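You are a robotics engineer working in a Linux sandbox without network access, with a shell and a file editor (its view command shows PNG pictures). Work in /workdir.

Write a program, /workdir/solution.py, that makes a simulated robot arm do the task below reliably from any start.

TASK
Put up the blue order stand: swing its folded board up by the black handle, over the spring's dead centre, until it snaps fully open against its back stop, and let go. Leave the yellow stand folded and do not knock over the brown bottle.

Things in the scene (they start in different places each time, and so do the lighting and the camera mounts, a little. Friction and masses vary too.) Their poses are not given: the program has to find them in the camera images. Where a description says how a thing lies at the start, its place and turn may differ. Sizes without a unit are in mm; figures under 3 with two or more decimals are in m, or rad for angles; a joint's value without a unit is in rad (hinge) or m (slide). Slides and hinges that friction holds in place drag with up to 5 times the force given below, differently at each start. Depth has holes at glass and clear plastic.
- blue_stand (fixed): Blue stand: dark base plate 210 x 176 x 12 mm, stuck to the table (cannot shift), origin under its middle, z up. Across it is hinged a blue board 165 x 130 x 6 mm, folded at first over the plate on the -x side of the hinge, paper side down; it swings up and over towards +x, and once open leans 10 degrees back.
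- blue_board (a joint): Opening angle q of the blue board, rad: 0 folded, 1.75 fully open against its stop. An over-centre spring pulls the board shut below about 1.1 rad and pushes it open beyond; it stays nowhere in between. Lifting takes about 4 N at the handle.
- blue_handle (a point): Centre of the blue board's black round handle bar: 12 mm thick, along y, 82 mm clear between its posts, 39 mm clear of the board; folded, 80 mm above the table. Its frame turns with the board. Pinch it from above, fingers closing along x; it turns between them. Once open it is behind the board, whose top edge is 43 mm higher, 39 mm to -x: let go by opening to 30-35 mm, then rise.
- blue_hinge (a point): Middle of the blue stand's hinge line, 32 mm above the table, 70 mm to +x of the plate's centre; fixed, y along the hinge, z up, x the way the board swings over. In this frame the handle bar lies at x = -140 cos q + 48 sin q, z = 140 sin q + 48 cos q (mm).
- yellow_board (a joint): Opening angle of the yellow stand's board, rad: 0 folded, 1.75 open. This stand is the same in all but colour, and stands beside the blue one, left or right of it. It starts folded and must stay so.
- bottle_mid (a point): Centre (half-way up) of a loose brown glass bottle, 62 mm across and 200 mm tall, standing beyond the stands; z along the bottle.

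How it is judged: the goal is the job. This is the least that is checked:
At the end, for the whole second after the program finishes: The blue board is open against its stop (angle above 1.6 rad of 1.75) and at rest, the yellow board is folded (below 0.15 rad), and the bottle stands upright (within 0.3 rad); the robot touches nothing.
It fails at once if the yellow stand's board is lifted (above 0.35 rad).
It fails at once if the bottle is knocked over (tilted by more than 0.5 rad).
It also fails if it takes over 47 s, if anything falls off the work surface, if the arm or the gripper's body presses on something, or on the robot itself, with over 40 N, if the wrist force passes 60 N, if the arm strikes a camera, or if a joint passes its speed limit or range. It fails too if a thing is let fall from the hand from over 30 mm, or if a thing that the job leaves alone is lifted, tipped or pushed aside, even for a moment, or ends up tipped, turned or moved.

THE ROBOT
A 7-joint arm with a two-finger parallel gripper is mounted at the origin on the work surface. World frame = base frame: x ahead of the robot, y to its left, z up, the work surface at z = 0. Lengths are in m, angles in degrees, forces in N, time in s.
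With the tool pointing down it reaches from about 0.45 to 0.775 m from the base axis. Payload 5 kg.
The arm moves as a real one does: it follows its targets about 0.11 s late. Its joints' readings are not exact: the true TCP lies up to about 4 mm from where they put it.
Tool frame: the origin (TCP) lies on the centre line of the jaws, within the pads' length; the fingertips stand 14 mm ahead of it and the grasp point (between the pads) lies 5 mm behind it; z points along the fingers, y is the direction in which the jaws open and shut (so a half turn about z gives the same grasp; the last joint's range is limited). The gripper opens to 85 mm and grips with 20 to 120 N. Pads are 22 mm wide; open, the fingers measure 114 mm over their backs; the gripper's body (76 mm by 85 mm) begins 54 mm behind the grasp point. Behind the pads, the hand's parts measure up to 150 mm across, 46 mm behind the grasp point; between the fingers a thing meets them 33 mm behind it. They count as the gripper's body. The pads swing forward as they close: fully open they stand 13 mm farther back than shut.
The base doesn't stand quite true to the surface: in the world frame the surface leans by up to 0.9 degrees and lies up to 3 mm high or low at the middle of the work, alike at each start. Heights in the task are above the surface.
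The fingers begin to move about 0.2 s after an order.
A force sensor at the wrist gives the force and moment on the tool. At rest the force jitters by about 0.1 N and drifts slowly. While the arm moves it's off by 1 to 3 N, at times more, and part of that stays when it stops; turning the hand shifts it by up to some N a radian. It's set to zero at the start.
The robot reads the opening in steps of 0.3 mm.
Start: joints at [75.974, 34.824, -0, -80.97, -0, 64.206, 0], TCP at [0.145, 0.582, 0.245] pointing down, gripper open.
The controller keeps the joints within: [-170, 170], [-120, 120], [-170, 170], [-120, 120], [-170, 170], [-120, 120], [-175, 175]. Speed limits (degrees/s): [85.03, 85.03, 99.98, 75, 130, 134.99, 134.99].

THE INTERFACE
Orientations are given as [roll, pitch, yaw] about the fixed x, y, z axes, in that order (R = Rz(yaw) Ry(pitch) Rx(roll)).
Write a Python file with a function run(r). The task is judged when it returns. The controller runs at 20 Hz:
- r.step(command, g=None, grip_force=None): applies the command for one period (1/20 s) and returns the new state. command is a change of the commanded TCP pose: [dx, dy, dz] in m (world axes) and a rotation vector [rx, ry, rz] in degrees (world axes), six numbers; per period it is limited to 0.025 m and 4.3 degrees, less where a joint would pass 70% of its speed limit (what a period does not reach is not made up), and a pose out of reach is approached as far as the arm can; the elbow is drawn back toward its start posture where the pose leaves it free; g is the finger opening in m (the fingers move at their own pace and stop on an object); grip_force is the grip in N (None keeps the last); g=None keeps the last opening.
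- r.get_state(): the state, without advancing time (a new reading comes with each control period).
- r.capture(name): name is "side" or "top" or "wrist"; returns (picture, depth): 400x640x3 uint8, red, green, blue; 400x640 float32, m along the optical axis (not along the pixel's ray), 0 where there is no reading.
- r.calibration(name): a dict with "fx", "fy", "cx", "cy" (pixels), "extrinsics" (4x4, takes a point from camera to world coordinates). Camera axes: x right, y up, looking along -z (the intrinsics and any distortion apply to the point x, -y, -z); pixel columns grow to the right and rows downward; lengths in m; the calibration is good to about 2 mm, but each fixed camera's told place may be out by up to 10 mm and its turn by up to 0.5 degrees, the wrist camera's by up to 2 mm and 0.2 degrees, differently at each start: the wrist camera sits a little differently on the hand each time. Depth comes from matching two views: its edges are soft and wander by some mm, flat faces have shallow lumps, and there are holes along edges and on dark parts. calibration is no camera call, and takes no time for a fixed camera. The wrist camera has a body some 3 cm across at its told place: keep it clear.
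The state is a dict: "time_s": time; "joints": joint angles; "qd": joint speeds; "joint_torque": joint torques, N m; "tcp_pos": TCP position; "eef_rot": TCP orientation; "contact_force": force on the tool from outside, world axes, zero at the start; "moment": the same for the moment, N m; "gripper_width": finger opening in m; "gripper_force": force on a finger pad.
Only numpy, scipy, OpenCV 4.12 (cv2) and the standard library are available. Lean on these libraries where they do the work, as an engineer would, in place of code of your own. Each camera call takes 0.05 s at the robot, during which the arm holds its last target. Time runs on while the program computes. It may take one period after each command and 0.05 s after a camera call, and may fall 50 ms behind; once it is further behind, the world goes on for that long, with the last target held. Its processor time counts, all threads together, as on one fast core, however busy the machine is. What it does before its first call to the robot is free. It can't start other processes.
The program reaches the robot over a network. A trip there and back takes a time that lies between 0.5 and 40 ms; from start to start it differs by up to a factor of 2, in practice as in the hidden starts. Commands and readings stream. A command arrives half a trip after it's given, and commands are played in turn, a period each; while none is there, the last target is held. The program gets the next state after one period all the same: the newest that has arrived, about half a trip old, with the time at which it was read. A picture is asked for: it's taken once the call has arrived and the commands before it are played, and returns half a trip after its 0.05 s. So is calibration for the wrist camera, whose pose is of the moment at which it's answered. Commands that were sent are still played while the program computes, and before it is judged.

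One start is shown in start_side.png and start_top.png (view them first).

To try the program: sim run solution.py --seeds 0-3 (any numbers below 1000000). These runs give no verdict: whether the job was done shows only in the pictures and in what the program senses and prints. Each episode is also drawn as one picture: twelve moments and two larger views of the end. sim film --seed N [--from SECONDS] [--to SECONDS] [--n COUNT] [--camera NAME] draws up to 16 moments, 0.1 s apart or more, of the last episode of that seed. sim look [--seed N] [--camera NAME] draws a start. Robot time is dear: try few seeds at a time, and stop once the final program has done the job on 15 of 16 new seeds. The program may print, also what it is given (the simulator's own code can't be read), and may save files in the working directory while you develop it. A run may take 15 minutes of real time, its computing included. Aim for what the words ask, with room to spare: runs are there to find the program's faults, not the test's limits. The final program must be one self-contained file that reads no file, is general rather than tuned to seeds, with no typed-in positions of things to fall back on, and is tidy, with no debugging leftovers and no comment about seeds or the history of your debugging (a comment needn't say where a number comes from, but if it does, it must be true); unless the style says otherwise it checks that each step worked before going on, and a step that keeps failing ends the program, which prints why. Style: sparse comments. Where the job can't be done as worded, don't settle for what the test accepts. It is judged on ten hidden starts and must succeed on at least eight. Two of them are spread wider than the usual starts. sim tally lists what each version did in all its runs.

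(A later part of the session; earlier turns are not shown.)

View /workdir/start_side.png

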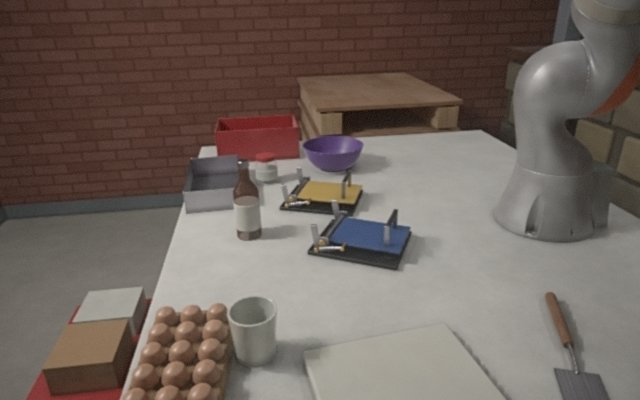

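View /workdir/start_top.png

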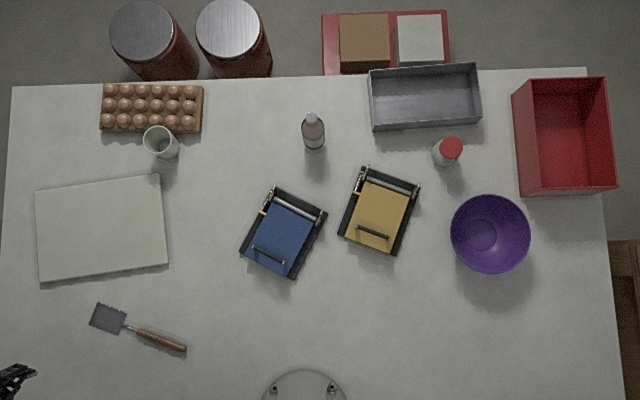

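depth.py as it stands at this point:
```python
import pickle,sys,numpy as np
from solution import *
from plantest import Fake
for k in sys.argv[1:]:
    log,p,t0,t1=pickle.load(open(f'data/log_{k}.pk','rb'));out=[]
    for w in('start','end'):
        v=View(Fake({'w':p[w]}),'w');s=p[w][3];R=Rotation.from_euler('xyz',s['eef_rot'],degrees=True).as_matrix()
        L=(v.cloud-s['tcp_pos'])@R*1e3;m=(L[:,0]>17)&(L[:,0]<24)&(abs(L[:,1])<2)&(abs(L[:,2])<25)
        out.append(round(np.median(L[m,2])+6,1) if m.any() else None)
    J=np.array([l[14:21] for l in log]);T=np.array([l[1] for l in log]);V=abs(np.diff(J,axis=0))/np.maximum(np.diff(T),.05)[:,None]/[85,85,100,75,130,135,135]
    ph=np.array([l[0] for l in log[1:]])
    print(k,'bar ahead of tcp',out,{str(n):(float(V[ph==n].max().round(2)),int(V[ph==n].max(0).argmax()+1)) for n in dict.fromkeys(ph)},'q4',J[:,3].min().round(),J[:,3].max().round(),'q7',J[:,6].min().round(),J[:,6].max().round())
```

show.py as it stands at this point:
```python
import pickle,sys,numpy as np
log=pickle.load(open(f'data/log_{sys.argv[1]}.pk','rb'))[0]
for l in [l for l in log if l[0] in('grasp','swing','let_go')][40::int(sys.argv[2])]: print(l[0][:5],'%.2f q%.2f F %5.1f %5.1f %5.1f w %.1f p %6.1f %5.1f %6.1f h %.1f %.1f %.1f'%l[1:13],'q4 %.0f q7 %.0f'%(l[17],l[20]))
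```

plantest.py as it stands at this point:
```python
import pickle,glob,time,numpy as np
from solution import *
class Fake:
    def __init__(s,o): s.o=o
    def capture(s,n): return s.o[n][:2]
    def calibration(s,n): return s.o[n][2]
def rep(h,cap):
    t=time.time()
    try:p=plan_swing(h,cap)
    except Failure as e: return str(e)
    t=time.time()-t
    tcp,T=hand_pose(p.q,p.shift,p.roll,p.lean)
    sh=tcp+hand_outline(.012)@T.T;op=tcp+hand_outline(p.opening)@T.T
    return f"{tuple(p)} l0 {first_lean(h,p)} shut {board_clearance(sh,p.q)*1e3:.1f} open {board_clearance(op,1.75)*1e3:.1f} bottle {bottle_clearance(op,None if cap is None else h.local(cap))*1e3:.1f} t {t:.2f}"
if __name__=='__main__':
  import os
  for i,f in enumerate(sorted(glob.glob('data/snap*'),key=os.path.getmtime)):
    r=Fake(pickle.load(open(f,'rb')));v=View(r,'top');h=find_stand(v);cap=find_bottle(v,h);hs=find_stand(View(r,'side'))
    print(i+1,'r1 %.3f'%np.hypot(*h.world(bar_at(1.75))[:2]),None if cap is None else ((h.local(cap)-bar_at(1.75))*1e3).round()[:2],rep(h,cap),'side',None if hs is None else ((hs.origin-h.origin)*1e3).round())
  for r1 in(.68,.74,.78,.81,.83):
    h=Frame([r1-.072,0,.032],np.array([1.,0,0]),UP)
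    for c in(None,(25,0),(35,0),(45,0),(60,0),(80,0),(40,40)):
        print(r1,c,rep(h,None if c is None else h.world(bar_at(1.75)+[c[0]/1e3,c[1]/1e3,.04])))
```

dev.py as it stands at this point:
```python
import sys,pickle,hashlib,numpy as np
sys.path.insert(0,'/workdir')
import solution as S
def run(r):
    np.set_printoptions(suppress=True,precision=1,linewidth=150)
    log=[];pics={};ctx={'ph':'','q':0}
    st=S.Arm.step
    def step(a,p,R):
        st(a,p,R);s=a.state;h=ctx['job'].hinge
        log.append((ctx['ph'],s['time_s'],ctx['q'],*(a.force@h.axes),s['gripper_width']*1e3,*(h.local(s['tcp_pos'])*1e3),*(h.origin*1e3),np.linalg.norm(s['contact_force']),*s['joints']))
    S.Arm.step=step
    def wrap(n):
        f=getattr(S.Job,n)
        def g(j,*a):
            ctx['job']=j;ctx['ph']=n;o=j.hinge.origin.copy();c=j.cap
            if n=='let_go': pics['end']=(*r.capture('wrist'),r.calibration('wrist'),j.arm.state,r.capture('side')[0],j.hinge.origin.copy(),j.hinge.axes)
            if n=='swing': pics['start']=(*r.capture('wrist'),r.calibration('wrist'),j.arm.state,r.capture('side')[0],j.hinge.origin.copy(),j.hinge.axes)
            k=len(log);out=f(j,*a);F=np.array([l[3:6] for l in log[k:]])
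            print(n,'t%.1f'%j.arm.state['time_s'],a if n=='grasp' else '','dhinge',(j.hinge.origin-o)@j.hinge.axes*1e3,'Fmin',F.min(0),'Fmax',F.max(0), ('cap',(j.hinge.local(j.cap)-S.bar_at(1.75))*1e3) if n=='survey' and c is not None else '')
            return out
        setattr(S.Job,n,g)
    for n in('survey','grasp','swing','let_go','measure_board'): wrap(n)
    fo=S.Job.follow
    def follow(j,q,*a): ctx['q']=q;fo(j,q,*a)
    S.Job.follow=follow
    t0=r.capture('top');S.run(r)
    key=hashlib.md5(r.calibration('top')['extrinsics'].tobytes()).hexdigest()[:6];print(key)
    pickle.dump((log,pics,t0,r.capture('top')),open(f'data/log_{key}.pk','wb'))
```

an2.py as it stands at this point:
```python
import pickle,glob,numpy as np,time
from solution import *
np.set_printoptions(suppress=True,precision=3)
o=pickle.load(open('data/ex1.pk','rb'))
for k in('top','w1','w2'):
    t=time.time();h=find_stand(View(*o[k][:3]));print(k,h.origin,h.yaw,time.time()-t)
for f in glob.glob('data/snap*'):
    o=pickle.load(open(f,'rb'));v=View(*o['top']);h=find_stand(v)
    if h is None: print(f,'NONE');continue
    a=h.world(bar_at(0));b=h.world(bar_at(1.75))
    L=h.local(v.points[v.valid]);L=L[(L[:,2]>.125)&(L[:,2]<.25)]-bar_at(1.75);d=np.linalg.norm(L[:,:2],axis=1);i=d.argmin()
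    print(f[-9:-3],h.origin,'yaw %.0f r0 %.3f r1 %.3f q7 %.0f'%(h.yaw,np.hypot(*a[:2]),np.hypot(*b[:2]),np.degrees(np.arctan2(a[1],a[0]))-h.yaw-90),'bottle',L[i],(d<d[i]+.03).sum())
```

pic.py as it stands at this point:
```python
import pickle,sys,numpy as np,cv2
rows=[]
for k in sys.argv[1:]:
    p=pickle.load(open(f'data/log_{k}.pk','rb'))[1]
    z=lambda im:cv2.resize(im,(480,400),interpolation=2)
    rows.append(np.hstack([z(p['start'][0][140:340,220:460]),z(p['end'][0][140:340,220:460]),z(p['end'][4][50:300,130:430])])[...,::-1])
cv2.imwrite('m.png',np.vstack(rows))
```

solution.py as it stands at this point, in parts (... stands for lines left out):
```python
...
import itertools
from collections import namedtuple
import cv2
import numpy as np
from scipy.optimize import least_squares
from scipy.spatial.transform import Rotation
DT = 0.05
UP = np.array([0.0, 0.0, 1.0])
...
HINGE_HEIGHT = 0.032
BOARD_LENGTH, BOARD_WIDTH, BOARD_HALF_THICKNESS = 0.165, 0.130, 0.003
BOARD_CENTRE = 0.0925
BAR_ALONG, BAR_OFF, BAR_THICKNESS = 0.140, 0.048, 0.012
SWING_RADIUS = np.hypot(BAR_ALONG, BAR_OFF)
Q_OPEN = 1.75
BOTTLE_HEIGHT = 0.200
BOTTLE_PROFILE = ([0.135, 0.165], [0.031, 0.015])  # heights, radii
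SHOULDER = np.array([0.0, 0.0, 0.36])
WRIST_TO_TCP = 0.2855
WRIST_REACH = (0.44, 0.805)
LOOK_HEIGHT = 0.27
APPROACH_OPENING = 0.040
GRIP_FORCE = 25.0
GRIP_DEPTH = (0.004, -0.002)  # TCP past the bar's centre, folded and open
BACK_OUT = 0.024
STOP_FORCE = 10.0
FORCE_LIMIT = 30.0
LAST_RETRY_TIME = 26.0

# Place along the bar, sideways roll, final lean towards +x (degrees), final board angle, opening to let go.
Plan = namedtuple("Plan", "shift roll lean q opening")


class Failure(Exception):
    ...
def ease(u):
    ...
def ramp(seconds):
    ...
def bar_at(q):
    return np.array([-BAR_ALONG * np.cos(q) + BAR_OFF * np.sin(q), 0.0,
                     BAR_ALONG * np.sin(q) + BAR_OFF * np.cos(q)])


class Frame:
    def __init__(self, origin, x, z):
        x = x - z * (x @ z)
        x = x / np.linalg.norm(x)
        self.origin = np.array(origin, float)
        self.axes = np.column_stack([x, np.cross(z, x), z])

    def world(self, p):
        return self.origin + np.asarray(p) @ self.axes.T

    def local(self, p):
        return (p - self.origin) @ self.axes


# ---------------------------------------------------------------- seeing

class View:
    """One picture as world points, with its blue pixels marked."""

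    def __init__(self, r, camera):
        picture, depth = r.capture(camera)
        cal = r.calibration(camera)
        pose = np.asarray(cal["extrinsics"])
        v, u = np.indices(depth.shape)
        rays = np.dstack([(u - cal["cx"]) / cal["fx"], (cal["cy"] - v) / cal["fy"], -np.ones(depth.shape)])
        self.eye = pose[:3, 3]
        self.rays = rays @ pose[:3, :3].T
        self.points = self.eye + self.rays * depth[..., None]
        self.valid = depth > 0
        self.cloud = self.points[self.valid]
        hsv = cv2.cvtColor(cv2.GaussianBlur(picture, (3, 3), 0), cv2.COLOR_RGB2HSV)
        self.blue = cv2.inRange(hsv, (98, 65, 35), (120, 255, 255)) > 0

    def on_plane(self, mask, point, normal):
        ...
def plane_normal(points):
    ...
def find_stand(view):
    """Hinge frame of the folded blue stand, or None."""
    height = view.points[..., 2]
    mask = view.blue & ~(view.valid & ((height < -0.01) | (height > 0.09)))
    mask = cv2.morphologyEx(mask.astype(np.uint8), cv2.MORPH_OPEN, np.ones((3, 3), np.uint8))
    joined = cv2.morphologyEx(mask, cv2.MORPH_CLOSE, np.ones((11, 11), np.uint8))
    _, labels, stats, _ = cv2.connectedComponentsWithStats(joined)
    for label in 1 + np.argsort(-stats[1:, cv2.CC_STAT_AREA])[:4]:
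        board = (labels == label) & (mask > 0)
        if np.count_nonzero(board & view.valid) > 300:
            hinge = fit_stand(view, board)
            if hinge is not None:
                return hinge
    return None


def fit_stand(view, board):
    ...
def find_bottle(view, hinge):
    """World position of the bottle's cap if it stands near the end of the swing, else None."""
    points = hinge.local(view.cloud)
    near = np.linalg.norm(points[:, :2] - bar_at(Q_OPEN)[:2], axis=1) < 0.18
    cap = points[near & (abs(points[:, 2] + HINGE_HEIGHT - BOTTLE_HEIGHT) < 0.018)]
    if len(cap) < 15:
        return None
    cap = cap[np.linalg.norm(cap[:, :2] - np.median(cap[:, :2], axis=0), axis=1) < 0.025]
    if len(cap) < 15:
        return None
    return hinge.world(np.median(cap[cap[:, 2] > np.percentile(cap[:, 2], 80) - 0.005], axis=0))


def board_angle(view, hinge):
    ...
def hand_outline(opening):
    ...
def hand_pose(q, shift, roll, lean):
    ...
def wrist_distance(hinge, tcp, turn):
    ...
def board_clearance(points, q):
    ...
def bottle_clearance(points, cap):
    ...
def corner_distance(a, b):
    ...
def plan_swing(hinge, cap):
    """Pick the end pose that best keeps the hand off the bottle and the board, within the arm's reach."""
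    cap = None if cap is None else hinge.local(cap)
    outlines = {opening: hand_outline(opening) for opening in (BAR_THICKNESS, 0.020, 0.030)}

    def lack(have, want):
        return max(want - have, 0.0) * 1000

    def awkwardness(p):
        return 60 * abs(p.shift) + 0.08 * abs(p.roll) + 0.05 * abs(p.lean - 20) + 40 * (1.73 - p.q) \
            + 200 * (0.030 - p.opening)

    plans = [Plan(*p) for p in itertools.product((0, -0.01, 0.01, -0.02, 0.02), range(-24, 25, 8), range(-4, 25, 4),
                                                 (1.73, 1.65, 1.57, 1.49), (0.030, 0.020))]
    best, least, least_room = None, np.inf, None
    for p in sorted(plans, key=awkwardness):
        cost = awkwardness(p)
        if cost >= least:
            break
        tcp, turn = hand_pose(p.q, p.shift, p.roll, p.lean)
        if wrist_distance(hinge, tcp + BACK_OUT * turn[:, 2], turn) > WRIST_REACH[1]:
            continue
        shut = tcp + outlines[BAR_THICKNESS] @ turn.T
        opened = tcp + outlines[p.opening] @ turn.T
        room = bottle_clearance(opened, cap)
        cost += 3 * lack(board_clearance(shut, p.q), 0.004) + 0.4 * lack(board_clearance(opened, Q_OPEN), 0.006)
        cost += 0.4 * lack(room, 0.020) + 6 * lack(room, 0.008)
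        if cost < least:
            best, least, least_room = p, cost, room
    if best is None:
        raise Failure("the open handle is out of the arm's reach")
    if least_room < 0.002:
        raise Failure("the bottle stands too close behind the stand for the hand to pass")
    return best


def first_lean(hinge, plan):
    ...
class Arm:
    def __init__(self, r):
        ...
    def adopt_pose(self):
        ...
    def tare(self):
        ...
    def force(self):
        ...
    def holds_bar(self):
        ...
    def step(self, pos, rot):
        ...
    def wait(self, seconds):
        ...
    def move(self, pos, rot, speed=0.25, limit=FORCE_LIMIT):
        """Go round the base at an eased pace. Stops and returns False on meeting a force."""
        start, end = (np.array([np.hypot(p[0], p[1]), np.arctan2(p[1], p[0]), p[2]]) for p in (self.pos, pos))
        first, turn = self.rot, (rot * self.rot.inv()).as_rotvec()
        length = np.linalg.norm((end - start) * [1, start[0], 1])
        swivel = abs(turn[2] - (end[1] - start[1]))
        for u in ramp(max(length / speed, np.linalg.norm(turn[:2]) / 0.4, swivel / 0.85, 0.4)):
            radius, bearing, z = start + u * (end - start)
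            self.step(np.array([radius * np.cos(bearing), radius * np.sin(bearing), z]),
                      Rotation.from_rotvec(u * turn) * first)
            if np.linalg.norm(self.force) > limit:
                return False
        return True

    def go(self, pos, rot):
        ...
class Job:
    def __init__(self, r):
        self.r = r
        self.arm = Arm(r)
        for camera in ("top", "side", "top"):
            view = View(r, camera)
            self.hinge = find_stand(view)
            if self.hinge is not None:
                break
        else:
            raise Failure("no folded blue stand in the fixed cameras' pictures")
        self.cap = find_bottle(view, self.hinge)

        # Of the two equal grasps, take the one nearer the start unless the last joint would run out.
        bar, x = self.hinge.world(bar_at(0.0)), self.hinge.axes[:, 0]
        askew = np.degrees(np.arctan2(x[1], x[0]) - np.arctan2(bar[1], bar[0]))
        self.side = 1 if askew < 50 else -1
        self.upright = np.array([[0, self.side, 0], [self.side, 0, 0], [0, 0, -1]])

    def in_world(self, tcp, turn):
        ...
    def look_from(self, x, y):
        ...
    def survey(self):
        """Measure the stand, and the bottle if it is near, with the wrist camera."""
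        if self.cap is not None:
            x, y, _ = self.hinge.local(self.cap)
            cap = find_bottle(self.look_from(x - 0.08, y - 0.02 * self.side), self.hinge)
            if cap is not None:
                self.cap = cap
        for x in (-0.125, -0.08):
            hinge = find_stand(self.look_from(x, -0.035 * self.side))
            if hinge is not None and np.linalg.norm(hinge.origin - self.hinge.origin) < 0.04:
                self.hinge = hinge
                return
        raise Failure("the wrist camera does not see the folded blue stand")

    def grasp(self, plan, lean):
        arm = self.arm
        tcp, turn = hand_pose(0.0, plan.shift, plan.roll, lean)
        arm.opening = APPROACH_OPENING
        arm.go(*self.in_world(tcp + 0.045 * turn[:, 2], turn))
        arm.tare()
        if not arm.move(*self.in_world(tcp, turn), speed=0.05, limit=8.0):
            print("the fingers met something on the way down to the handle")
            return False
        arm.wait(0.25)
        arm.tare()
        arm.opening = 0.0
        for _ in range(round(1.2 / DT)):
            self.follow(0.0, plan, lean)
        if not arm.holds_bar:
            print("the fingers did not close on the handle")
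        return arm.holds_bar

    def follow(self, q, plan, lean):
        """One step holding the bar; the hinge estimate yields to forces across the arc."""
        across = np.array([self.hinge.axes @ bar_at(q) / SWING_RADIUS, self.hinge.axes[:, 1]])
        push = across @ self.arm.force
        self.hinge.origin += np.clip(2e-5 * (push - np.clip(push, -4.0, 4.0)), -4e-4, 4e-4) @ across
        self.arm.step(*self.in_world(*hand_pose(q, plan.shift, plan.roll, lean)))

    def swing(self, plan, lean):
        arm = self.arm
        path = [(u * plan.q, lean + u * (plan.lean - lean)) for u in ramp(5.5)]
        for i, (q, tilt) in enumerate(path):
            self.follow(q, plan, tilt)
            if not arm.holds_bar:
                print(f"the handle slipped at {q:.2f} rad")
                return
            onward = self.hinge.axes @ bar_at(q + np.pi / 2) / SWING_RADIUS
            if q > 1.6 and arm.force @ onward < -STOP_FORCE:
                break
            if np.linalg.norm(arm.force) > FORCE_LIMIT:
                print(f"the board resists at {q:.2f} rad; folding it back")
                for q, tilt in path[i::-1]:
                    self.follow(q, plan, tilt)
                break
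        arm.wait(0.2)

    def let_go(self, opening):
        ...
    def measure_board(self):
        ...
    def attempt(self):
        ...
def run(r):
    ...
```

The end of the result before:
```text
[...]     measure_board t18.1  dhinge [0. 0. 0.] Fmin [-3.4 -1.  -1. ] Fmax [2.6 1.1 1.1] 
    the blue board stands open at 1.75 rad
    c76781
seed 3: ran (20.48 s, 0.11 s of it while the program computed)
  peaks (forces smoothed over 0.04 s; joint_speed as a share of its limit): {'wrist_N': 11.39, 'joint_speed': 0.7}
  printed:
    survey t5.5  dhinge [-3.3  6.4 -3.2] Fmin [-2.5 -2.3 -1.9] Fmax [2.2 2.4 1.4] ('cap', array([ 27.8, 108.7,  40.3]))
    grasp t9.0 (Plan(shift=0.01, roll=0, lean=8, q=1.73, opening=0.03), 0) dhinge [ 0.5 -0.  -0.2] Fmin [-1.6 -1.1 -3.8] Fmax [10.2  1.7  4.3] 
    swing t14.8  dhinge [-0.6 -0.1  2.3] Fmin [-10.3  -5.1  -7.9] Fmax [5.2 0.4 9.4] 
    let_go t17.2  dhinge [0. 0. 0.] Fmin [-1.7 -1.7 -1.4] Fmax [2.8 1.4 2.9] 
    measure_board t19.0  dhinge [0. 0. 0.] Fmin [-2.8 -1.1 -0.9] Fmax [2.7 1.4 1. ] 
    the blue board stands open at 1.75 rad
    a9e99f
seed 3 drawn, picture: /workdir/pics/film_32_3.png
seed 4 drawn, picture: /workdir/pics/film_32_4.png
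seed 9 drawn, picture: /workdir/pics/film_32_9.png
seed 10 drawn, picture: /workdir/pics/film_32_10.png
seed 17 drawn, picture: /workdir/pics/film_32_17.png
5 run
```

```bash
cd /workdir; python3 depth.py 75c6bd 3c3e02 d1ac22 c76781 a9e99f; python3 pic.py 75c6bd 3c3e02 c76781; python3 show.py d1ac22 1 | head -40; python3 show.py c76781 1 | grep let_g | head -32
```

View /workdir/m.png

View /workdir/pics/film_32_17.png

```text
75c6bd bar ahead of tcp [np.float64(-4.9), np.float64(1.5)] {'survey': (0.7, 4), 'grasp': (0.38, 2), 'swing': (0.28, 4), 'let_go': (0.26, 4), 'measure_board': (0.7, 4)} q4 -109.0 -36.0 q7 -73.0 0.0
3c3e02 bar ahead of tcp [np.float64(-12.3), np.float64(-6.2)] {'survey': (0.7, 4), 'grasp': (0.4, 1), 'swing': (0.26, 4), 'let_go': (0.27, 4), 'measure_board': (0.7, 4)} q4 -102.0 -31.0 q7 -80.0 -0.0
d1ac22 bar ahead of tcp [np.float64(-4.2), np.float64(2.5)] {'survey': (0.38, 1), 'grasp': (0.38, 2), 'swing': (0.22, 4), 'let_go': (0.22, 2), 'measure_board': (0.7, 4)} q4 -115.0 -60.0 q7 -69.0 0.0
c76781 bar ahead of tcp [np.float64(-4.4), np.float64(2.2)] {'survey': (0.41, 1), 'grasp': (0.38, 4), 'swing': (0.27, 4), 'let_go': (0.4, 4), 'measure_board': (0.7, 4)} q4 -92.0 -27.0 q7 -101.0 0.0
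a9e99f bar ahead of tcp [np.float64(-5.1), np.float64(1.0)] {'survey': (0.43, 1), 'grasp': (0.48, 4), 'swing': (0.28, 4), 'let_go': (0.37, 4), 'measure_board': (0.7, 4)} q4 -92.0 -23.0 q7 -125.0 -0.0
grasp 5.21 q0.00 F  -0.4   0.0  -0.5 w 39.9 p -140.3  -0.1   44.3 h 528.4 121.1 34.2 q4 -115 q7 -60
grasp 5.26 q0.00 F  -0.1  -0.0  -0.2 w 39.9 p -140.4  -0.0   44.1 h 528.4 121.1 34.2 q4 -115 q7 -60
grasp 5.31 q0.00 F  -0.2  -0.1  -0.1 w 39.9 p -140.3  -0.0   44.0 h 528.4 121.1 34.2 q4 -115 q7 -60
grasp 5.36 q0.00 F  -0.1  -0.1  -0.1 w 39.9 p -140.3  -0.1   44.0 h 528.4 121.1 34.2 q4 -115 q7 -60
grasp 5.41 q0.00 F  -0.1   0.2  -0.0 w 39.9 p -140.3  -0.0   44.0 h 528.4 121.1 34.2 q4 -115 q7 -60
grasp 5.46 q0.00 F  -0.1   0.0  -0.1 w 39.9 p -140.3   0.0   44.0 h 528.4 121.1 34.2 q4 -115 q7 -60
grasp 5.51 q0.00 F  -0.0   0.1   0.1 w 39.9 p -140.3  -0.0   44.0 h 528.4 121.1 34.2 q4 -115 q7 -60
grasp 5.56 q0.00 F  -0.2   0.1  -0.0 w 39.9 p -140.3   0.0   44.0 h 528.4 121.1 34.2 q4 -115 q7 -60
grasp 5.61 q0.00 F  -0.0   0.1  -0.0 w 36.4 p -140.3   0.0   44.0 h 528.4 121.1 34.2 q4 -115 q7 -60
grasp 5.66 q0.00 F  -0.2   0.1  -0.1 w 29.3 p -140.3  -0.0   44.0 h 528.4 121.1 34.2 q4 -115 q7 -60
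grasp 5.71 q0.00 F   0.1   0.1   0.0 w 21.8 p -140.3  -0.0   44.0 h 528.4 121.1 34.2 q4 -115 q7 -60
grasp 5.76 q0.00 F  16.8  -2.2  -3.2 w 14.3 p -140.2   0.0   44.0 h 528.4 121.1 34.2 q4 -115 q7 -60
grasp 5.81 q0.00 F  16.6  -2.5  -7.9 w 10.9 p -139.0   0.1   44.2 h 528.7 121.0 34.1 q4 -115 q7 -60
grasp 5.86 q0.00 F  17.3  -3.1  -6.2 w 10.9 p -139.3   0.1   44.3 h 528.9 121.0 34.0 q4 -115 q7 -60
grasp 5.91 q0.00 F  14.4  -2.2  -2.8 w 10.9 p -139.6   0.1   44.3 h 529.2 120.9 33.9 q4 -115 q7 -60
grasp 5.96 q0.00 F  11.3  -1.7   1.4 w 10.9 p -139.7   0.1   44.3 h 529.4 120.8 33.8 q4 -115 q7 -60
grasp 6.01 q0.00 F   8.5  -1.6   5.5 w 10.9 p -139.8   0.1   44.3 h 529.5 120.8 33.8 q4 -115 q7 -60
grasp 6.06 q0.00 F   6.6  -1.8   8.8 w 10.9 p -139.7   0.1   44.3 h 529.5 120.8 33.8 q4 -115 q7 -60
grasp 6.11 q0.00 F   5.4  -1.9  10.5 w 10.9 p -139.7   0.1   44.3 h 529.5 120.8 33.8 q4 -115 q7 -60
grasp 6.16 q0.00 F   4.9  -1.9  11.3 w 10.9 p -139.7   0.1   44.3 h 529.5 120.8 33.8 q4 -115 q7 -60
grasp 6.21 q0.00 F   4.8  -1.8  11.5 w 10.9 p -139.7   0.1   44.2 h 529.5 120.8 33.8 q4 -115 q7 -60
grasp 6.26 q0.00 F   4.8  -1.9  11.6 w 10.9 p -139.7   0.1   44.3 h 529.5 120.8 33.8 q4 -115 q7 -60
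grasp 6.31 q0.00 F   5.1  -2.5  11.5 w 10.9 p -139.7   0.1   44.3 h 529.5 120.8 33.8 q4 -115 q7 -60
grasp 6.36 q0.00 F   5.3  -2.7  11.5 w 10.9 p -139.7   0.1   44.2 h 529.5 120.8 33.8 q4 -115 q7 -60
grasp 6.41 q0.00 F   5.3  -2.7  11.6 w 10.9 p -139.7   0.1   44.3 h 529.5 120.8 33.8 q4 -115 q7 -60
grasp 6.46 q0.00 F   5.3  -2.7  11.6 w 10.9 p -139.7   0.1   44.3 h 529.5 120.8 33.8 q4 -115 q7 -60
grasp 6.51 q0.00 F   5.3  -2.7  11.5 w 10.9 p -139.7   0.1   44.3 h 529.5 120.8 33.8 q4 -115 q7 -60
grasp 6.56 q0.00 F   5.3  -2.7  11.6 w 10.9 p -139.7   0.1   44.3 h 529.5 120.8 33.8 q4 -115 q7 -60
swing 6.75 q0.00 F   5.4  -2.6  11.6 w 10.9 p -139.7   0.0   44.3 h 529.5 120.8 33.8 q4 -115 q7 -60
swing 6.80 q0.00 F   5.4  -2.6  10.9 w 10.9 p -139.7   0.0   44.3 h 529.5 120.8 33.8 q4 -115 q7 -60
swing 6.85 q0.00 F   5.4  -2.3   8.5 w 10.9 p -139.7   0.0   44.3 h 529.5 120.8 33.8 q4 -115 q7 -60
swing 6.90 q0.01 F   5.2  -1.1   3.0 w 10.9 p -139.7   0.1   44.4 h 529.5 120.8 33.8 q4 -115 q7 -60
swing 6.95 q0.01 F   5.3   0.5  -5.5 w 10.9 p -139.7   0.1   44.5 h 529.5 120.8 33.8 q4 -115 q7 -60
swing 7.00 q0.01 F   5.8   0.9  -6.7 w 10.9 p -139.7   0.1   44.8 h 529.6 120.8 33.8 q4 -115 q7 -60
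swing 7.05 q0.02 F   5.7   1.1  -6.7 w 10.9 p -139.6   0.1   45.2 h 529.7 120.8 33.7 q4 -115 q7 -60
swing 7.10 q0.02 F   4.8   1.1  -6.8 w 10.9 p -139.5   0.0   45.7 h 529.7 120.7 33.7 q4 -115 q7 -60
swing 7.15 q0.03 F   4.5   1.4  -6.9 w 10.9 p -139.3   0.1   46.3 h 529.8 120.7 33.7 q4 -115 q7 -60
swing 7.20 q0.04 F   3.6   1.4  -6.8 w 10.9 p -139.1   0.1   47.1 h 529.8 120.7 33.7 q4 -115 q7 -60
swing 7.25 q0.04 F   3.2   1.4  -6.7 w 10.9 p -138.9   0.0   47.8 h 529.9 120.7 33.7 q4 -114 q7 -60
swing 7.30 q0.05 F   2.4   1.6  -6.8 w 10.9 p -138.6   0.1   48.7 h 529.9 120.7 33.6 q4 -114 q7 -60
let_g 14.25 q1.65 F  -0.2   4.1   0.0 w 10.9 p   59.0   0.3  137.3 h 666.2 -235.1 36.4 q4 -30 q7 -95
let_g 14.30 q1.65 F  -0.3   4.0  -0.0 w 10.9 p   59.0   0.4  137.4 h 666.2 -235.1 36.4 q4 -30 q7 -95
let_g 14.35 q1.65 F  -0.3   4.0   0.0 w 10.9 p   59.0   0.3  137.3 h 666.2 -235.1 36.4 q4 -30 q7 -95
let_g 14.40 q1.65 F  -0.2   3.9   0.0 w 10.9 p   59.0   0.4  137.4 h 666.2 -235.1 36.4 q4 -30 q7 -95
let_g 14.45 q1.65 F  -0.8  -0.1  -0.8 w 15.8 p   59.0   0.2  137.3 h 666.2 -235.1 36.4 q4 -30 q7 -95
let_g 14.50 q1.65 F   1.2  -0.1  -0.8 w 23.0 p   59.1   0.1  137.3 h 666.2 -235.1 36.4 q4 -30 q7 -95
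let_g 14.55 q1.65 F   2.2  -0.0   0.6 w 29.3 p   59.1   0.0  137.4 h 666.2 -235.1 36.4 q4 -30 q7 -95
let_g 14.60 q1.65 F   2.0  -0.1   0.4 w 29.8 p   59.1  -0.0  137.5 h 666.2 -235.1 36.4 q4 -30 q7 -95
let_g 14.65 q1.65 F   2.0  -0.1   0.4 w 29.8 p   59.2  -0.0  137.5 h 666.2 -235.1 36.4 q4 -30 q7 -95
let_g 14.70 q1.65 F   2.0  -0.0   0.4 w 29.8 p   59.2  -0.0  137.5 h 666.2 -235.1 36.4 q4 -30 q7 -95
let_g 14.75 q1.65 F   2.0  -0.2   0.5 w 29.8 p   59.2   0.0  137.4 h 666.2 -235.1 36.4 q4 -30 q7 -95
let_g 14.80 q1.65 F   2.0  -0.2   0.3 w 29.8 p   59.1  -0.0  137.5 h 666.2 -235.1 36.4 q4 -30 q7 -95
let_g 14.85 q1.65 F   2.1  -0.2   0.4 w 29.8 p   59.2  -0.0  137.5 h 666.2 -235.1 36.4 q4 -30 q7 -95
let_g 14.90 q1.65 F   2.1  -0.3   0.4 w 29.8 p   59.1  -0.0  137.5 h 666.2 -235.1 36.4 q4 -30 q7 -95
let_g 14.95 q1.65 F   2.1  -0.3   0.4 w 29.8 p   59.2  -0.0  137.5 h 666.2 -235.1 36.4 q4 -30 q7 -95
let_g 15.00 q1.65 F   1.6   0.1   0.2 w 29.8 p   59.2  -0.0  137.5 h 666.2 -235.1 36.4 q4 -30 q7 -95
let_g 15.05 q1.65 F   1.7   0.3  -0.1 w 29.8 p   59.1   0.0  137.9 h 666.2 -235.1 36.4 q4 -30 q7 -95
let_g 15.10 q1.65 F   1.5   0.4  -0.4 w 29.8 p   59.2  -0.0  138.7 h 666.2 -235.1 36.4 q4 -30 q7 -95
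let_g 15.15 q1.65 F   2.0   0.2   0.3 w 29.8 p   59.3  -0.1  140.1 h 666.2 -235.1 36.4 q4 -30 q7 -95
let_g 15.20 q1.65 F   1.1   0.1  -2.0 w 30.1 p   59.4  -0.0  141.8 h 666.2 -235.1 36.4 q4 -29 q7 -95
let_g 15.25 q1.65 F   1.5   0.0  -1.9 w 30.1 p   59.6  -0.0  144.0 h 666.2 -235.1 36.4 q4 -29 q7 -95
let_g 15.30 q1.65 F   1.8   0.1  -0.7 w 30.1 p   59.7   0.0  146.5 h 666.2 -235.1 36.4 q4 -29 q7 -95
let_g 15.35 q1.65 F  -2.9   0.3  -2.8 w 30.1 p   60.0   0.0  149.0 h 666.2 -235.1 36.4 q4 -29 q7 -95
let_g 15.40 q1.65 F   1.4  -0.0  -1.9 w 30.1 p   60.1  -0.0  151.6 h 666.2 -235.1 36.4 q4 -28 q7 -95
let_g 15.45 q1.65 F   1.6   0.1  -2.1 w 30.1 p   60.3  -0.0  154.2 h 666.2 -235.1 36.4 q4 -28 q7 -95
let_g 15.50 q1.65 F   1.2   0.0  -1.5 w 30.1 p   60.5  -0.0  156.4 h 666.2 -235.1 36.4 q4 -28 q7 -95
let_g 15.55 q1.65 F   1.4   0.2  -1.4 w 30.1 p   60.6   0.0  158.3 h 666.2 -235.1 36.4 q4 -28 q7 -95
let_g 15.60 q1.65 F   1.5   0.1  -0.9 w 30.1 p   60.7  -0.0  159.7 h 666.2 -235.1 36.4 q4 -27 q7 -95
let_g 15.65 q1.65 F   1.5  -0.0  -1.1 w 30.1 p   60.8  -0.0  160.7 h 666.2 -235.1 36.4 q4 -27 q7 -95
let_g 15.70 q1.65 F   2.2  -0.1  -2.2 w 30.1 p   60.9   0.0  161.3 h 666.2 -235.1 36.4 q4 -27 q7 -95
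let_g 15.75 q1.65 F   2.1   0.0  -2.4 w 30.1 p   60.8   0.0  162.0 h 666.2 -235.1 36.4 q4 -28 q7 -95
let_g 15.80 q1.65 F   2.1  -0.2  -2.5 w 30.1 p   60.8   0.1  163.8 h 666.2 -235.1 36.4 q4 -28 q7 -95
```

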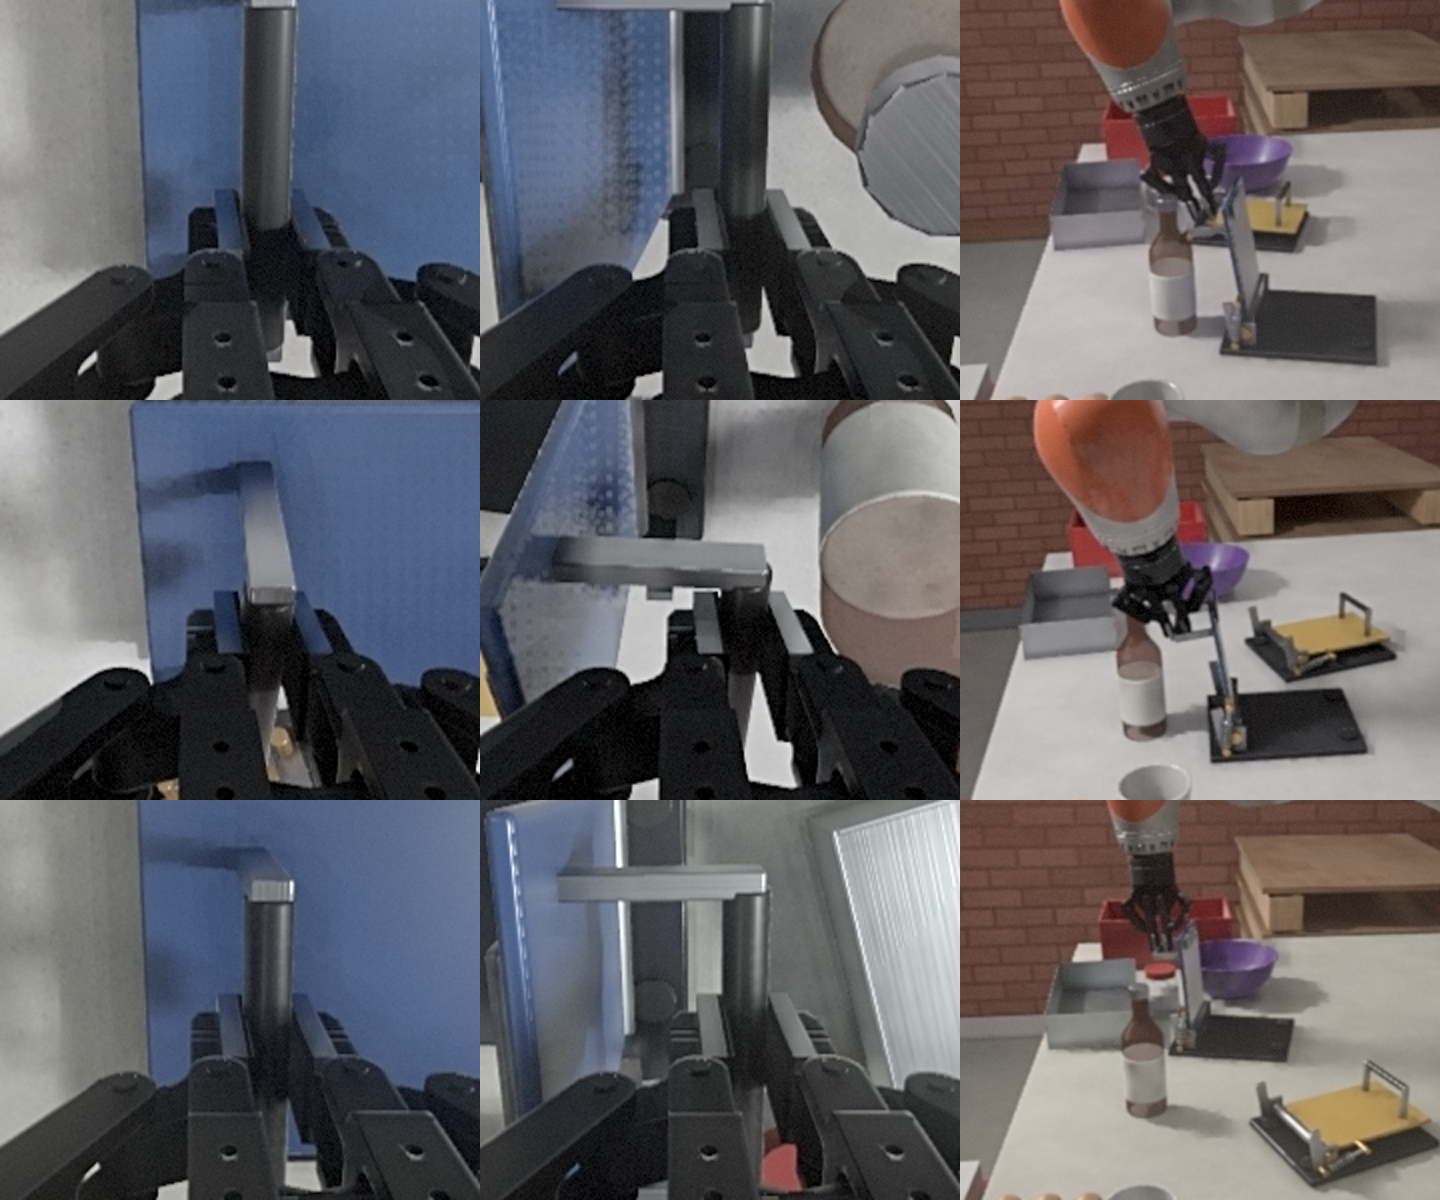

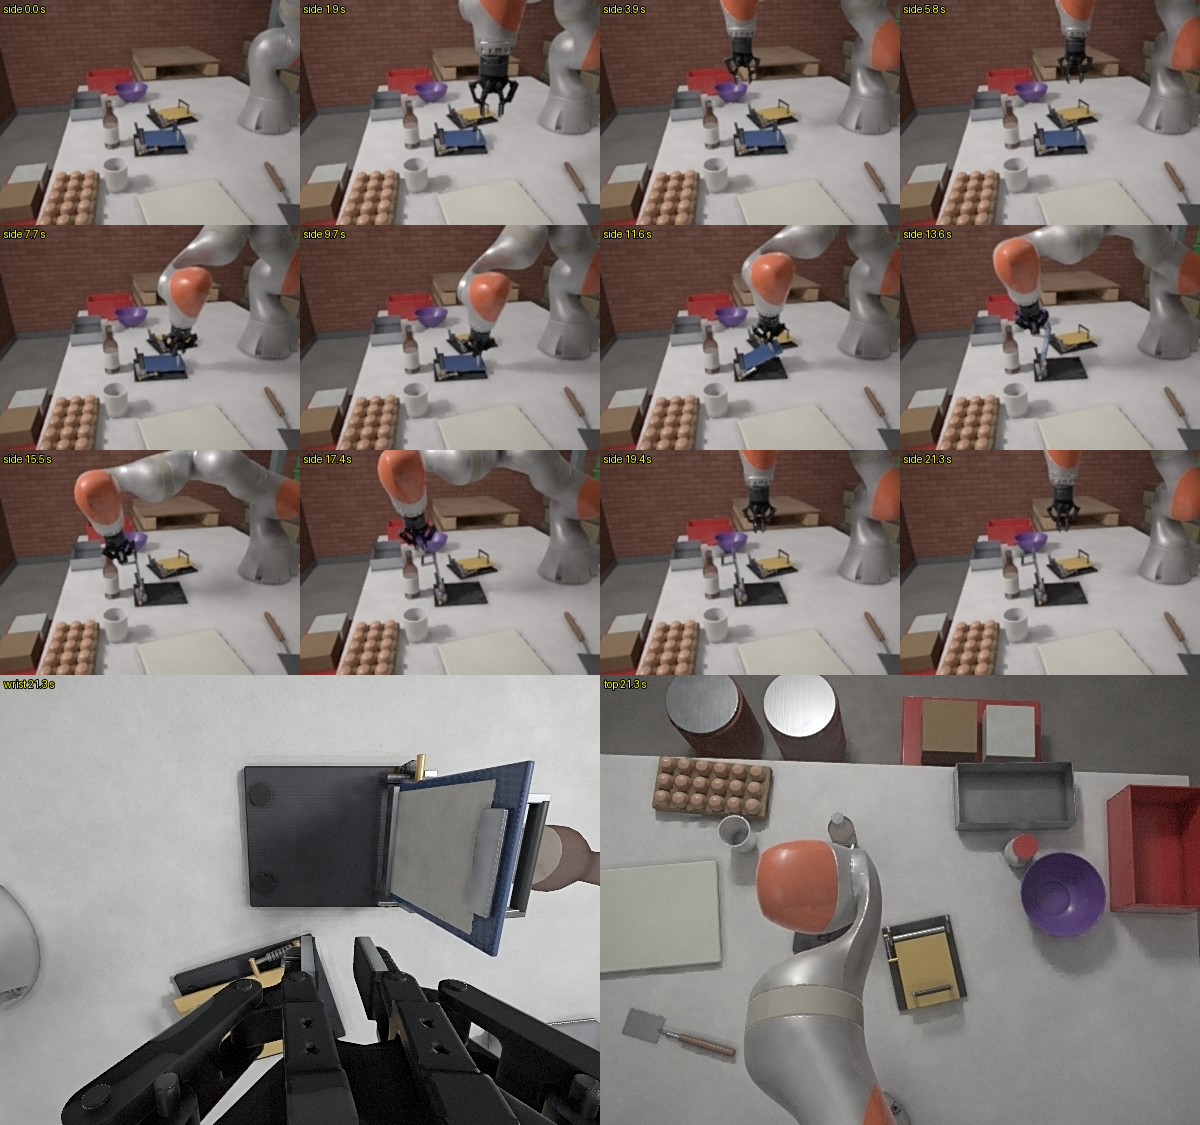

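```bash
cd /workdir; python3 - <<'E'
s=open('solution.py').read()
def rep(a,b):
    global s
    assert s.count(a)==1,a
    s=s.replace(a,b)
a=s.index('        arm.opening = 0.0\n');b=s.index('        if not arm.holds_bar:\n            print("the fingers did')
s=s[:a]+'''        jaws = self.hinge.axes @ turn[:, 0]
        for t in np.arange(0.0, 1.8, DT):
            arm.opening = np.interp(t, [0.0, 0.2, 1.2, 1.3], [APPROACH_OPENING, 0.020, 0.009, 0.0])
            self.give_way([jaws])
            arm.step(*self.in_world(tcp, turn))
'''+s[b:]
a=s.index('    def follow(');b=s.index('        self.arm.step(*self.in_world(*hand_pose(q')
s=s[:a]+'''    def give_way(self, directions):
        """Shift the hinge estimate with whatever force along these directions exceeds the sensor's error."""
        push = np.asarray(directions) @ self.arm.force
        self.hinge.origin += np.clip(2e-5 * (push - np.clip(push, -4.0, 4.0)), -4e-4, 4e-4) @ directions

    def follow(self, q, plan, lean):
        self.give_way([self.hinge.axes @ bar_at(q) / SWING_RADIUS, self.hinge.axes[:, 1]])
'''+s[b:]
rep("[1, start[0], 1])","[1.7, start[0], 1])")
rep("LAST_RETRY_TIME = 26.0","LAST_RETRY_TIME = 24.0")
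rep("        self.cap = find_bottle(view, self.hinge)\n","""        self.cap = find_bottle(view, self.hinge)
        if self.cap is None:
            self.cap = find_bottle(View(r, "side"), self.hinge)
""")
a=s.index('        if self.cap is not None:\n            x, y');b=s.index('        raise Failure("the wrist camera does not see the folded')
s=s[:a]+'''        bottle_view = None
        if self.cap is not None:
            bottle_view = self.look_from(self.cap[0] - 0.08, self.cap[1] - 0.02 * self.side)
        for x in (-0.125, -0.08):
            hinge = find_stand(self.look_from(x, -0.035 * self.side))
            if hinge is not None and np.linalg.norm(hinge.origin - self.hinge.origin) < 0.04:
                self.hinge = hinge
                cap = None if bottle_view is None else find_bottle(bottle_view, hinge)
                if cap is not None:
                    self.cap = cap
                return
'''+s[b:]
rep("World position of the bottle's cap if","The bottle's cap in the hinge frame if")
rep("return hinge.world(np.median(cap[cap[:, 2] > np.percentile(cap[:, 2], 80) - 0.005], axis=0))","return np.median(cap[cap[:, 2] > np.percentile(cap[:, 2], 80) - 0.005], axis=0)")
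rep("    cap = None if cap is None else hinge.local(cap)\n","")
open('solution.py','w').write(s)
d=open('dev.py').read().replace("j.hinge.local(j.cap)-","j.cap-")
d=d.replace("    t0=r.capture('top');","""    mr=S.cv2.minAreaRect
    fs=S.fit_stand
    def fit(v,b):
        h=fs(v,b)
        if h is not None:
            L=h.local(v.on_plane(b,h.world([0,0,.003]),h.axes[:,2]));B=h.local(v.cloud);B=B[(abs(B[:,0]+.14)<.01)&(abs(B[:,1])<.07)&(B[:,2]>.048)&(B[:,2]<.06)]
            print('  board',L.min(0)[:2]*1e3,L.max(0)[:2]*1e3,'bar y',np.percentile(B[:,1],[1,99])*1e3)
        return h
    S.fit_stand=fit
    t0=r.capture('top');""")
open('dev.py','w').write(d)
E
cat > chk.py <<'E'
import pickle,glob,numpy as np,cv2
from solution import *
from plantest import Fake
np.set_printoptions(suppress=True,precision=1)
for f in sorted(glob.glob('data/snap*')):
    o=pickle.load(open(f,'rb'));r=Fake(o);v=View(r,'top');h=find_stand(v)
    L=h.local(v.points);m=v.valid&(L[...,0]>-.12)&(L[...,0]<-.025)&(abs(L[...,1])<.05)
    H=cv2.cvtColor(cv2.GaussianBlur(o['top'][0],(3,3),0),cv2.COLOR_RGB2HSV)[m]
    a,b=find_bottle(v,h),find_bottle(View(r,'side'),h)
    print(f[-9:-3],np.percentile(H,[2,98],axis=0).T.ravel(),a if a is None else a*1e3,b if b is None else b*1e3)
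for k in('75c6bd','3c3e02'):
    log,p,t0,t1=pickle.load(open(f'data/log_{k}.pk','rb'));c=pickle.load(open(f'data/snap_{k}.pk','rb'))['top'][2]
    for t in(t0,t1):
        P=View(Fake({'t':(*t,c)}),'t').cloud;P=P[(abs(P[:,2]-.198)<.012)&(P[:,0]>.69)&(P[:,0]<.8)&(abs(P[:,1]-.08)<.08)];print(k,len(P),P.mean(0)*1e3)
E
python3 chk.py; sim run dev.py --seeds 1,10
```

```text
04934e [109. 110.  99. 109.  82.  92.] None None
0d5f93 [109. 110. 101. 114.  98. 111.] [ 123.4 -102.9  168.1] [120.3 -90.  165.1]
161195 [109. 110. 100. 110.  96. 109.] None None
1fa8b0 [110.  111.  103.  112.8  77.   88. ] [145.5 -83.2 166.9] [148.9 -63.7 157.4]
250489 [109.  111.   96.  109.2  93.8 105. ] None None
2613a5 [110. 111. 112. 120.  98. 108.] None None
3c3e02 [110. 111.  77.  85.  96. 108.] [118.4  -6.3 166.6] [129.9  -1.8 172.8]
5392d1 [110. 111.  75. 102.  95. 102.] None None
542612 [109. 110. 110. 120.  81.  90.] [181.1 109.5 166.7] [192.9 117.4 156. ]
59847a [109. 110. 103. 125.  92. 102.] None None
6db245 [110. 111.  76.  86. 107. 113.] [237.3 -47.4 167.2] None
75c6bd [109. 110.  95. 109.  97. 111.] [107.7  16.7 165.7] [116.2  22.5 163.4]
82c917 [109. 110. 107. 115.  99. 106.] None None
86a3dd [110. 110. 106. 113.  98. 107.] [ 198.2 -124.7  167.7] None
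a3c357 [109. 111.  71.  84.  97. 111.] None None
a9e99f [109. 110. 115. 123. 100. 111.] [ 96.7 108.5 166.7] [103.1 132.2 165.5]
c76781 [109. 110. 104. 116.  96. 109.] None None
cd7dd2 [109. 111.  77.  86.  82.  90.] None None
d1ac22 [110. 111.  86.  94. 109. 117.] None [234.9 -74.7 163.8]
db9124 [110. 111. 109. 118. 103. 112.] [194.7 120.9 168.5] [196.5 114.  168.6]
f35679 [110. 111. 107. 120. 102. 114.] None None
f53824 [110. 110. 105. 114. 109. 118.] None None
f9be03 [110. 111. 105. 116.  87.  98.] None None
fecffb [110. 111.  89. 100.  94. 104.] None None
75c6bd 81 [713.2  76.7 191.8]
75c6bd 81 [713.4  76.1 192.2]
3c3e02 88 [720.1  77.4 197.2]
3c3e02 83 [720.2  76.3 196.2]
seed 1: ran (20.79 s, 0.07 s of it while the program computed)
  peaks (forces smoothed over 0.04 s; joint_speed as a share of its limit): {'wrist_N': 20.38, 'joint_speed': 0.7}
  printed:
      board [-174.4  -70.2] [-6.8 70.2] bar y [-40.7  42.4]
      board [-175.1  -67. ] [-8.8 67. ] bar y [-46.2  44.8]
    survey t5.0  dhinge [ -0.3 -11.1   8.5] Fmin [-3.5 -0.3 -2.1] Fmax [1.  3.  2.6] 
    grasp t9.0 (Plan(shift=0, roll=0, lean=20, q=1.73, opening=0.03), 0) dhinge [-2.5  0.   0. ] Fmin [-17.4  -0.4  -3.2] Fmax [0.8 4.5 8.6] 
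    swing t14.8  dhinge [-0.2 -1.9  0.9] Fmin [-7.  -7.1 -5.4] Fmax [1.4 0.7 7.2] 
    let_go t17.2  dhinge [0. 0. 0.] Fmin [-0.2 -4.2 -1.5] Fmax [1.3 0.5 1.5] 
    measure_board t19.4  dhinge [0. 0. 0.] Fmin [-1.6 -0.6 -1.1] Fmax [2.2 0.7 0.7] 
    the blue board stands open at 1.76 rad
    f53824
seed 10: ran (22.03 s, 0.15 s of it while the program computed)
  peaks (forces smoothed over 0.04 s; joint_speed as a share of its limit): {'wrist_N': 16.68, 'joint_speed': 0.7}
  printed:
      board [-173.   -67.4] [-8.8 67.4] bar y [-42.9  45.1]
      board [-174.3  -67. ] [-5.7 67. ] bar y [-45.1  45.4]
    survey t6.0  dhinge [ 1.5 -4.   4.3] Fmin [-1.4 -1.6 -1.6] Fmax [1.9 1.8 1.4] ('cap', array([158.8, -81.7,  36.9]))
    grasp t10.1 (Plan(shift=0, roll=0, lean=20, q=1.73, opening=0.03), 4) dhinge [ 1.4 -0.  -0.1] Fmin [-1.  -3.7 -7.2] Fmax [14.7  0.7  2.5] 
    swing t15.9  dhinge [-0.3 -0.   1.8] Fmin [-8.7 -3.7 -7.4] Fmax [3.8 1.8 7.3] 
    let_go t18.3  dhinge [0. 0. 0.] Fmin [-0.7 -0.9 -1.4] Fmax [1.2 0.4 1.2] 
    measure_board t20.6  dhinge [0. 0. 0.] Fmin [-1.7 -0.7 -1.9] Fmax [1.4 1.6 1.1] 
    the blue board stands open at 1.73 rad
    d1ac22
seed 1 drawn, picture: /workdir/pics/film_34_1.png
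seed 10 drawn, picture: /workdir/pics/film_34_10.png
2 run
```

```bash
cd /workdir; cp solution.py old.py; python3 - <<'E'
s=open('solution.py').read()
def rep(a,b):
    global s
    assert s.count(a)==1,a
    s=s.replace(a,b)
rep('''        hsv = cv2.cvtColor(cv2.GaussianBlur(picture, (3, 3), 0), cv2.COLOR_RGB2HSV)
        self.blue = cv2.inRange(hsv, (98, 65, 35), (120, 255, 255)) > 0
''','''        smooth = cv2.GaussianBlur(picture, (3, 3), 0)
        hue = cv2.cvtColor(smooth, cv2.COLOR_RGB2HSV)[..., 0]
        # Blue minus red holds up under glare, where saturation does not.
        self.blueness = np.where((hue >= 98) & (hue <= 120), smooth[..., 2].astype(int) - smooth[..., 0], 0)
''')
rep("mask = view.blue & ~","mask = (view.blueness > 14) & ~")
rep("        board = (labels == label) & (mask > 0)\n","        board = (labels == label) & (mask > 0)\n        board &= view.blueness > 0.45 * np.median(view.blueness[board])\n")
rep("with its blue pixels marked","with how blue each pixel is")
open('solution.py','w').write(s)
E
cat > cmp.py <<'E'
import pickle,glob,numpy as np,cv2
import solution as N, old as O
from plantest import Fake
np.set_printoptions(suppress=True,precision=1)
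yaw=lambda h:np.degrees(np.arctan2(h.axes[1,0],h.axes[0,0]))
def one(o,n,f=lambda im:im):
    a=O.find_stand(O.View(Fake(o),n));b=N.find_stand(N.View(Fake({n:(np.clip(f(o[n][0].astype(float)),0,255).astype('u1'),*o[n][1:])}),n))
    return 'NONE' if b is None else 'new' if a is None else '%.1f/%.1f'%(np.linalg.norm(a.origin-b.origin)*1e3,yaw(a)-yaw(b))
F=[lambda i:i,lambda i:i*.55,lambda i:i*1.5,lambda i:i+50,lambda i:i*[1.08,1,.92],lambda i:i*[.93,1,1.07]]
for f in sorted(glob.glob('data/snap*')):
    o=pickle.load(open(f,'rb'));print([one(o,'top',g) for g in F],one(o,'side'))
o=pickle.load(open('data/ex1.pk','rb'))
for n in('w1','w2'):print([one(o,n,g) for g in F])
E
python3 cmp.py
cat > dev2.py <<'E'
import sys;sys.path.insert(0,'/workdir')
import solution as S,dev
def run(r):
    sv=S.Job.survey;n=[0]
    def survey(j):
        sv(j);n[0]+=1
        if n[0]==1: j.hinge.origin[2]+=.03
    S.Job.survey=survey
    dev.run(r)
E
sim run dev2.py --seeds 6
```

```text
['2.2/-0.5', '1.5/-0.1', '1.7/-0.3', '2.2/-0.5', '1.9/-0.5', '1.3/-0.2'] 1.5/0.1
['0.3/-0.6', '0.6/-0.6', '0.2/-0.3', '0.3/-0.6', '0.4/-0.7', 'NONE'] 1.0/0.1
['1.5/0.5', '0.6/-0.1', '1.6/0.5', '1.5/0.5', '0.9/0.5', 'NONE'] 5.3/0.2
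['1.5/-1.0', '1.4/-0.9', '1.5/-1.0', '1.5/-1.0', '1.9/-0.1', 'NONE'] 2.9/-0.0
['0.8/-0.0', '0.7/0.2', '0.7/-0.0', '0.8/-0.0', '0.5/-0.0', '1.8/-0.5'] 0.6/-0.7
['1.6/0.3', '0.7/-0.2', '1.5/0.3', '1.6/0.3', '1.4/0.3', 'NONE'] 8.5/-0.0
['1.3/0.5', '1.1/0.8', '3.3/-0.7', '1.3/0.5', '1.3/0.5', 'NONE'] 4.1/2.0
['3.7/-0.1', 'NONE', '3.2/-0.2', '3.7/-0.1', 'NONE', '5.1/0.1'] new
['0.2/-0.4', '0.2/-0.4', '0.1/-0.3', '0.2/-0.4', '0.6/-0.1', '0.6/-0.5'] 8.9/-5.2
['0.3/-0.0', '1.2/0.6', '0.3/0.0', '0.3/-0.0', '0.6/0.3', 'NONE'] new
['1.1/0.9', 'NONE', '1.6/1.4', '1.1/0.9', 'NONE', '1.2/1.5'] 1.8/-1.2
['1.8/1.1', '1.0/0.8', '1.4/0.9', '1.8/1.1', '1.2/0.7', 'NONE'] 3.8/0.1
['1.1/0.0', '1.5/-0.2', '1.2/-0.1', '1.1/0.0', '1.9/-0.2', 'NONE'] 5.6/0.8
['0.2/0.2', '0.8/-0.4', '0.1/0.1', '0.2/0.2', '0.3/-0.2', '0.5/-0.1'] 0.7/0.0
['0.5/1.0', '0.3/0.6', '0.4/0.9', '0.5/1.0', '0.3/0.6', 'NONE'] NONE
['0.6/-0.3', '0.6/-0.3', '0.7/-0.3', '0.6/-0.3', '0.4/-0.0', 'NONE'] new
['0.8/0.6', '0.5/0.5', '0.3/0.2', '0.8/0.6', '1.0/0.9', 'NONE'] 1.8/0.2
['1.0/-0.1', 'NONE', '0.6/0.1', '1.0/-0.1', 'NONE', 'NONE'] 2.4/-4.4
['0.1/1.2', '0.4/1.3', '0.1/1.2', '0.1/1.2', '0.4/1.2', '0.7/1.1'] 2.3/-0.2
['1.0/0.2', '1.2/0.1', '1.2/0.1', '1.0/0.2', '1.6/0.1', 'NONE'] 4.3/-0.3
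['0.8/0.2', '1.1/0.0', '1.1/0.0', '0.8/0.2', '1.9/-0.3', 'NONE'] new
['3.1/-0.7', '3.9/-1.1', '3.4/-0.8', '3.1/-0.7', '4.2/-0.9', 'NONE'] new
['1.0/-0.5', '0.9/-0.5', '0.4/-0.0', '1.0/-0.5', '0.5/0.4', '0.3/0.2'] 5.3/0.6
['0.5/-0.0', '0.7/-0.0', '0.7/-0.0', '0.5/-0.0', '0.3/0.4', 'NONE'] 0.9/-0.8
['0.4/0.3', '0.3/0.3', '0.1/-0.0', '0.4/0.3', '0.1/-0.0', 'NONE']
['0.4/-0.0', '0.4/-0.0', '0.4/-0.0', '0.4/-0.0', '0.4/-0.0', '8.3/-0.0']
seed 6: ran (15.34 s)
  peaks (forces smoothed over 0.04 s; joint_speed as a share of its limit): {'wrist_N': 3.28, 'joint_speed': 0.68}
  printed:
      board [-173.5  -64.8] [-11.2  64.8] bar y [-43.8  41.2]
      board [-173.8  -65.1] [-8.8 65.1] bar y [-45.4  47. ]
    survey t4.9  dhinge [-1.6 -0.1 30. ] Fmin [-1.5 -1.4 -1.8] Fmax [2.  1.2 1.6] 
    the fingers did not close on the handle
    grasp t8.8 (Plan(shift=0, roll=0, lean=20, q=1.73, opening=0.03), 2) dhinge [0. 0. 0.] Fmin [-0.7 -1.5 -2.6] Fmax [1.2 0.9 2.8] 
    let_go t12.3  dhinge [0. 0. 0.] Fmin [-0.9 -0.8 -1. ] Fmax [1.2 0.2 1.2] 
    stopped: the wrist camera does not see the board
    cd7dd2
seed 6 drawn, picture: /workdir/pics/film_35_6.png
1 run
```

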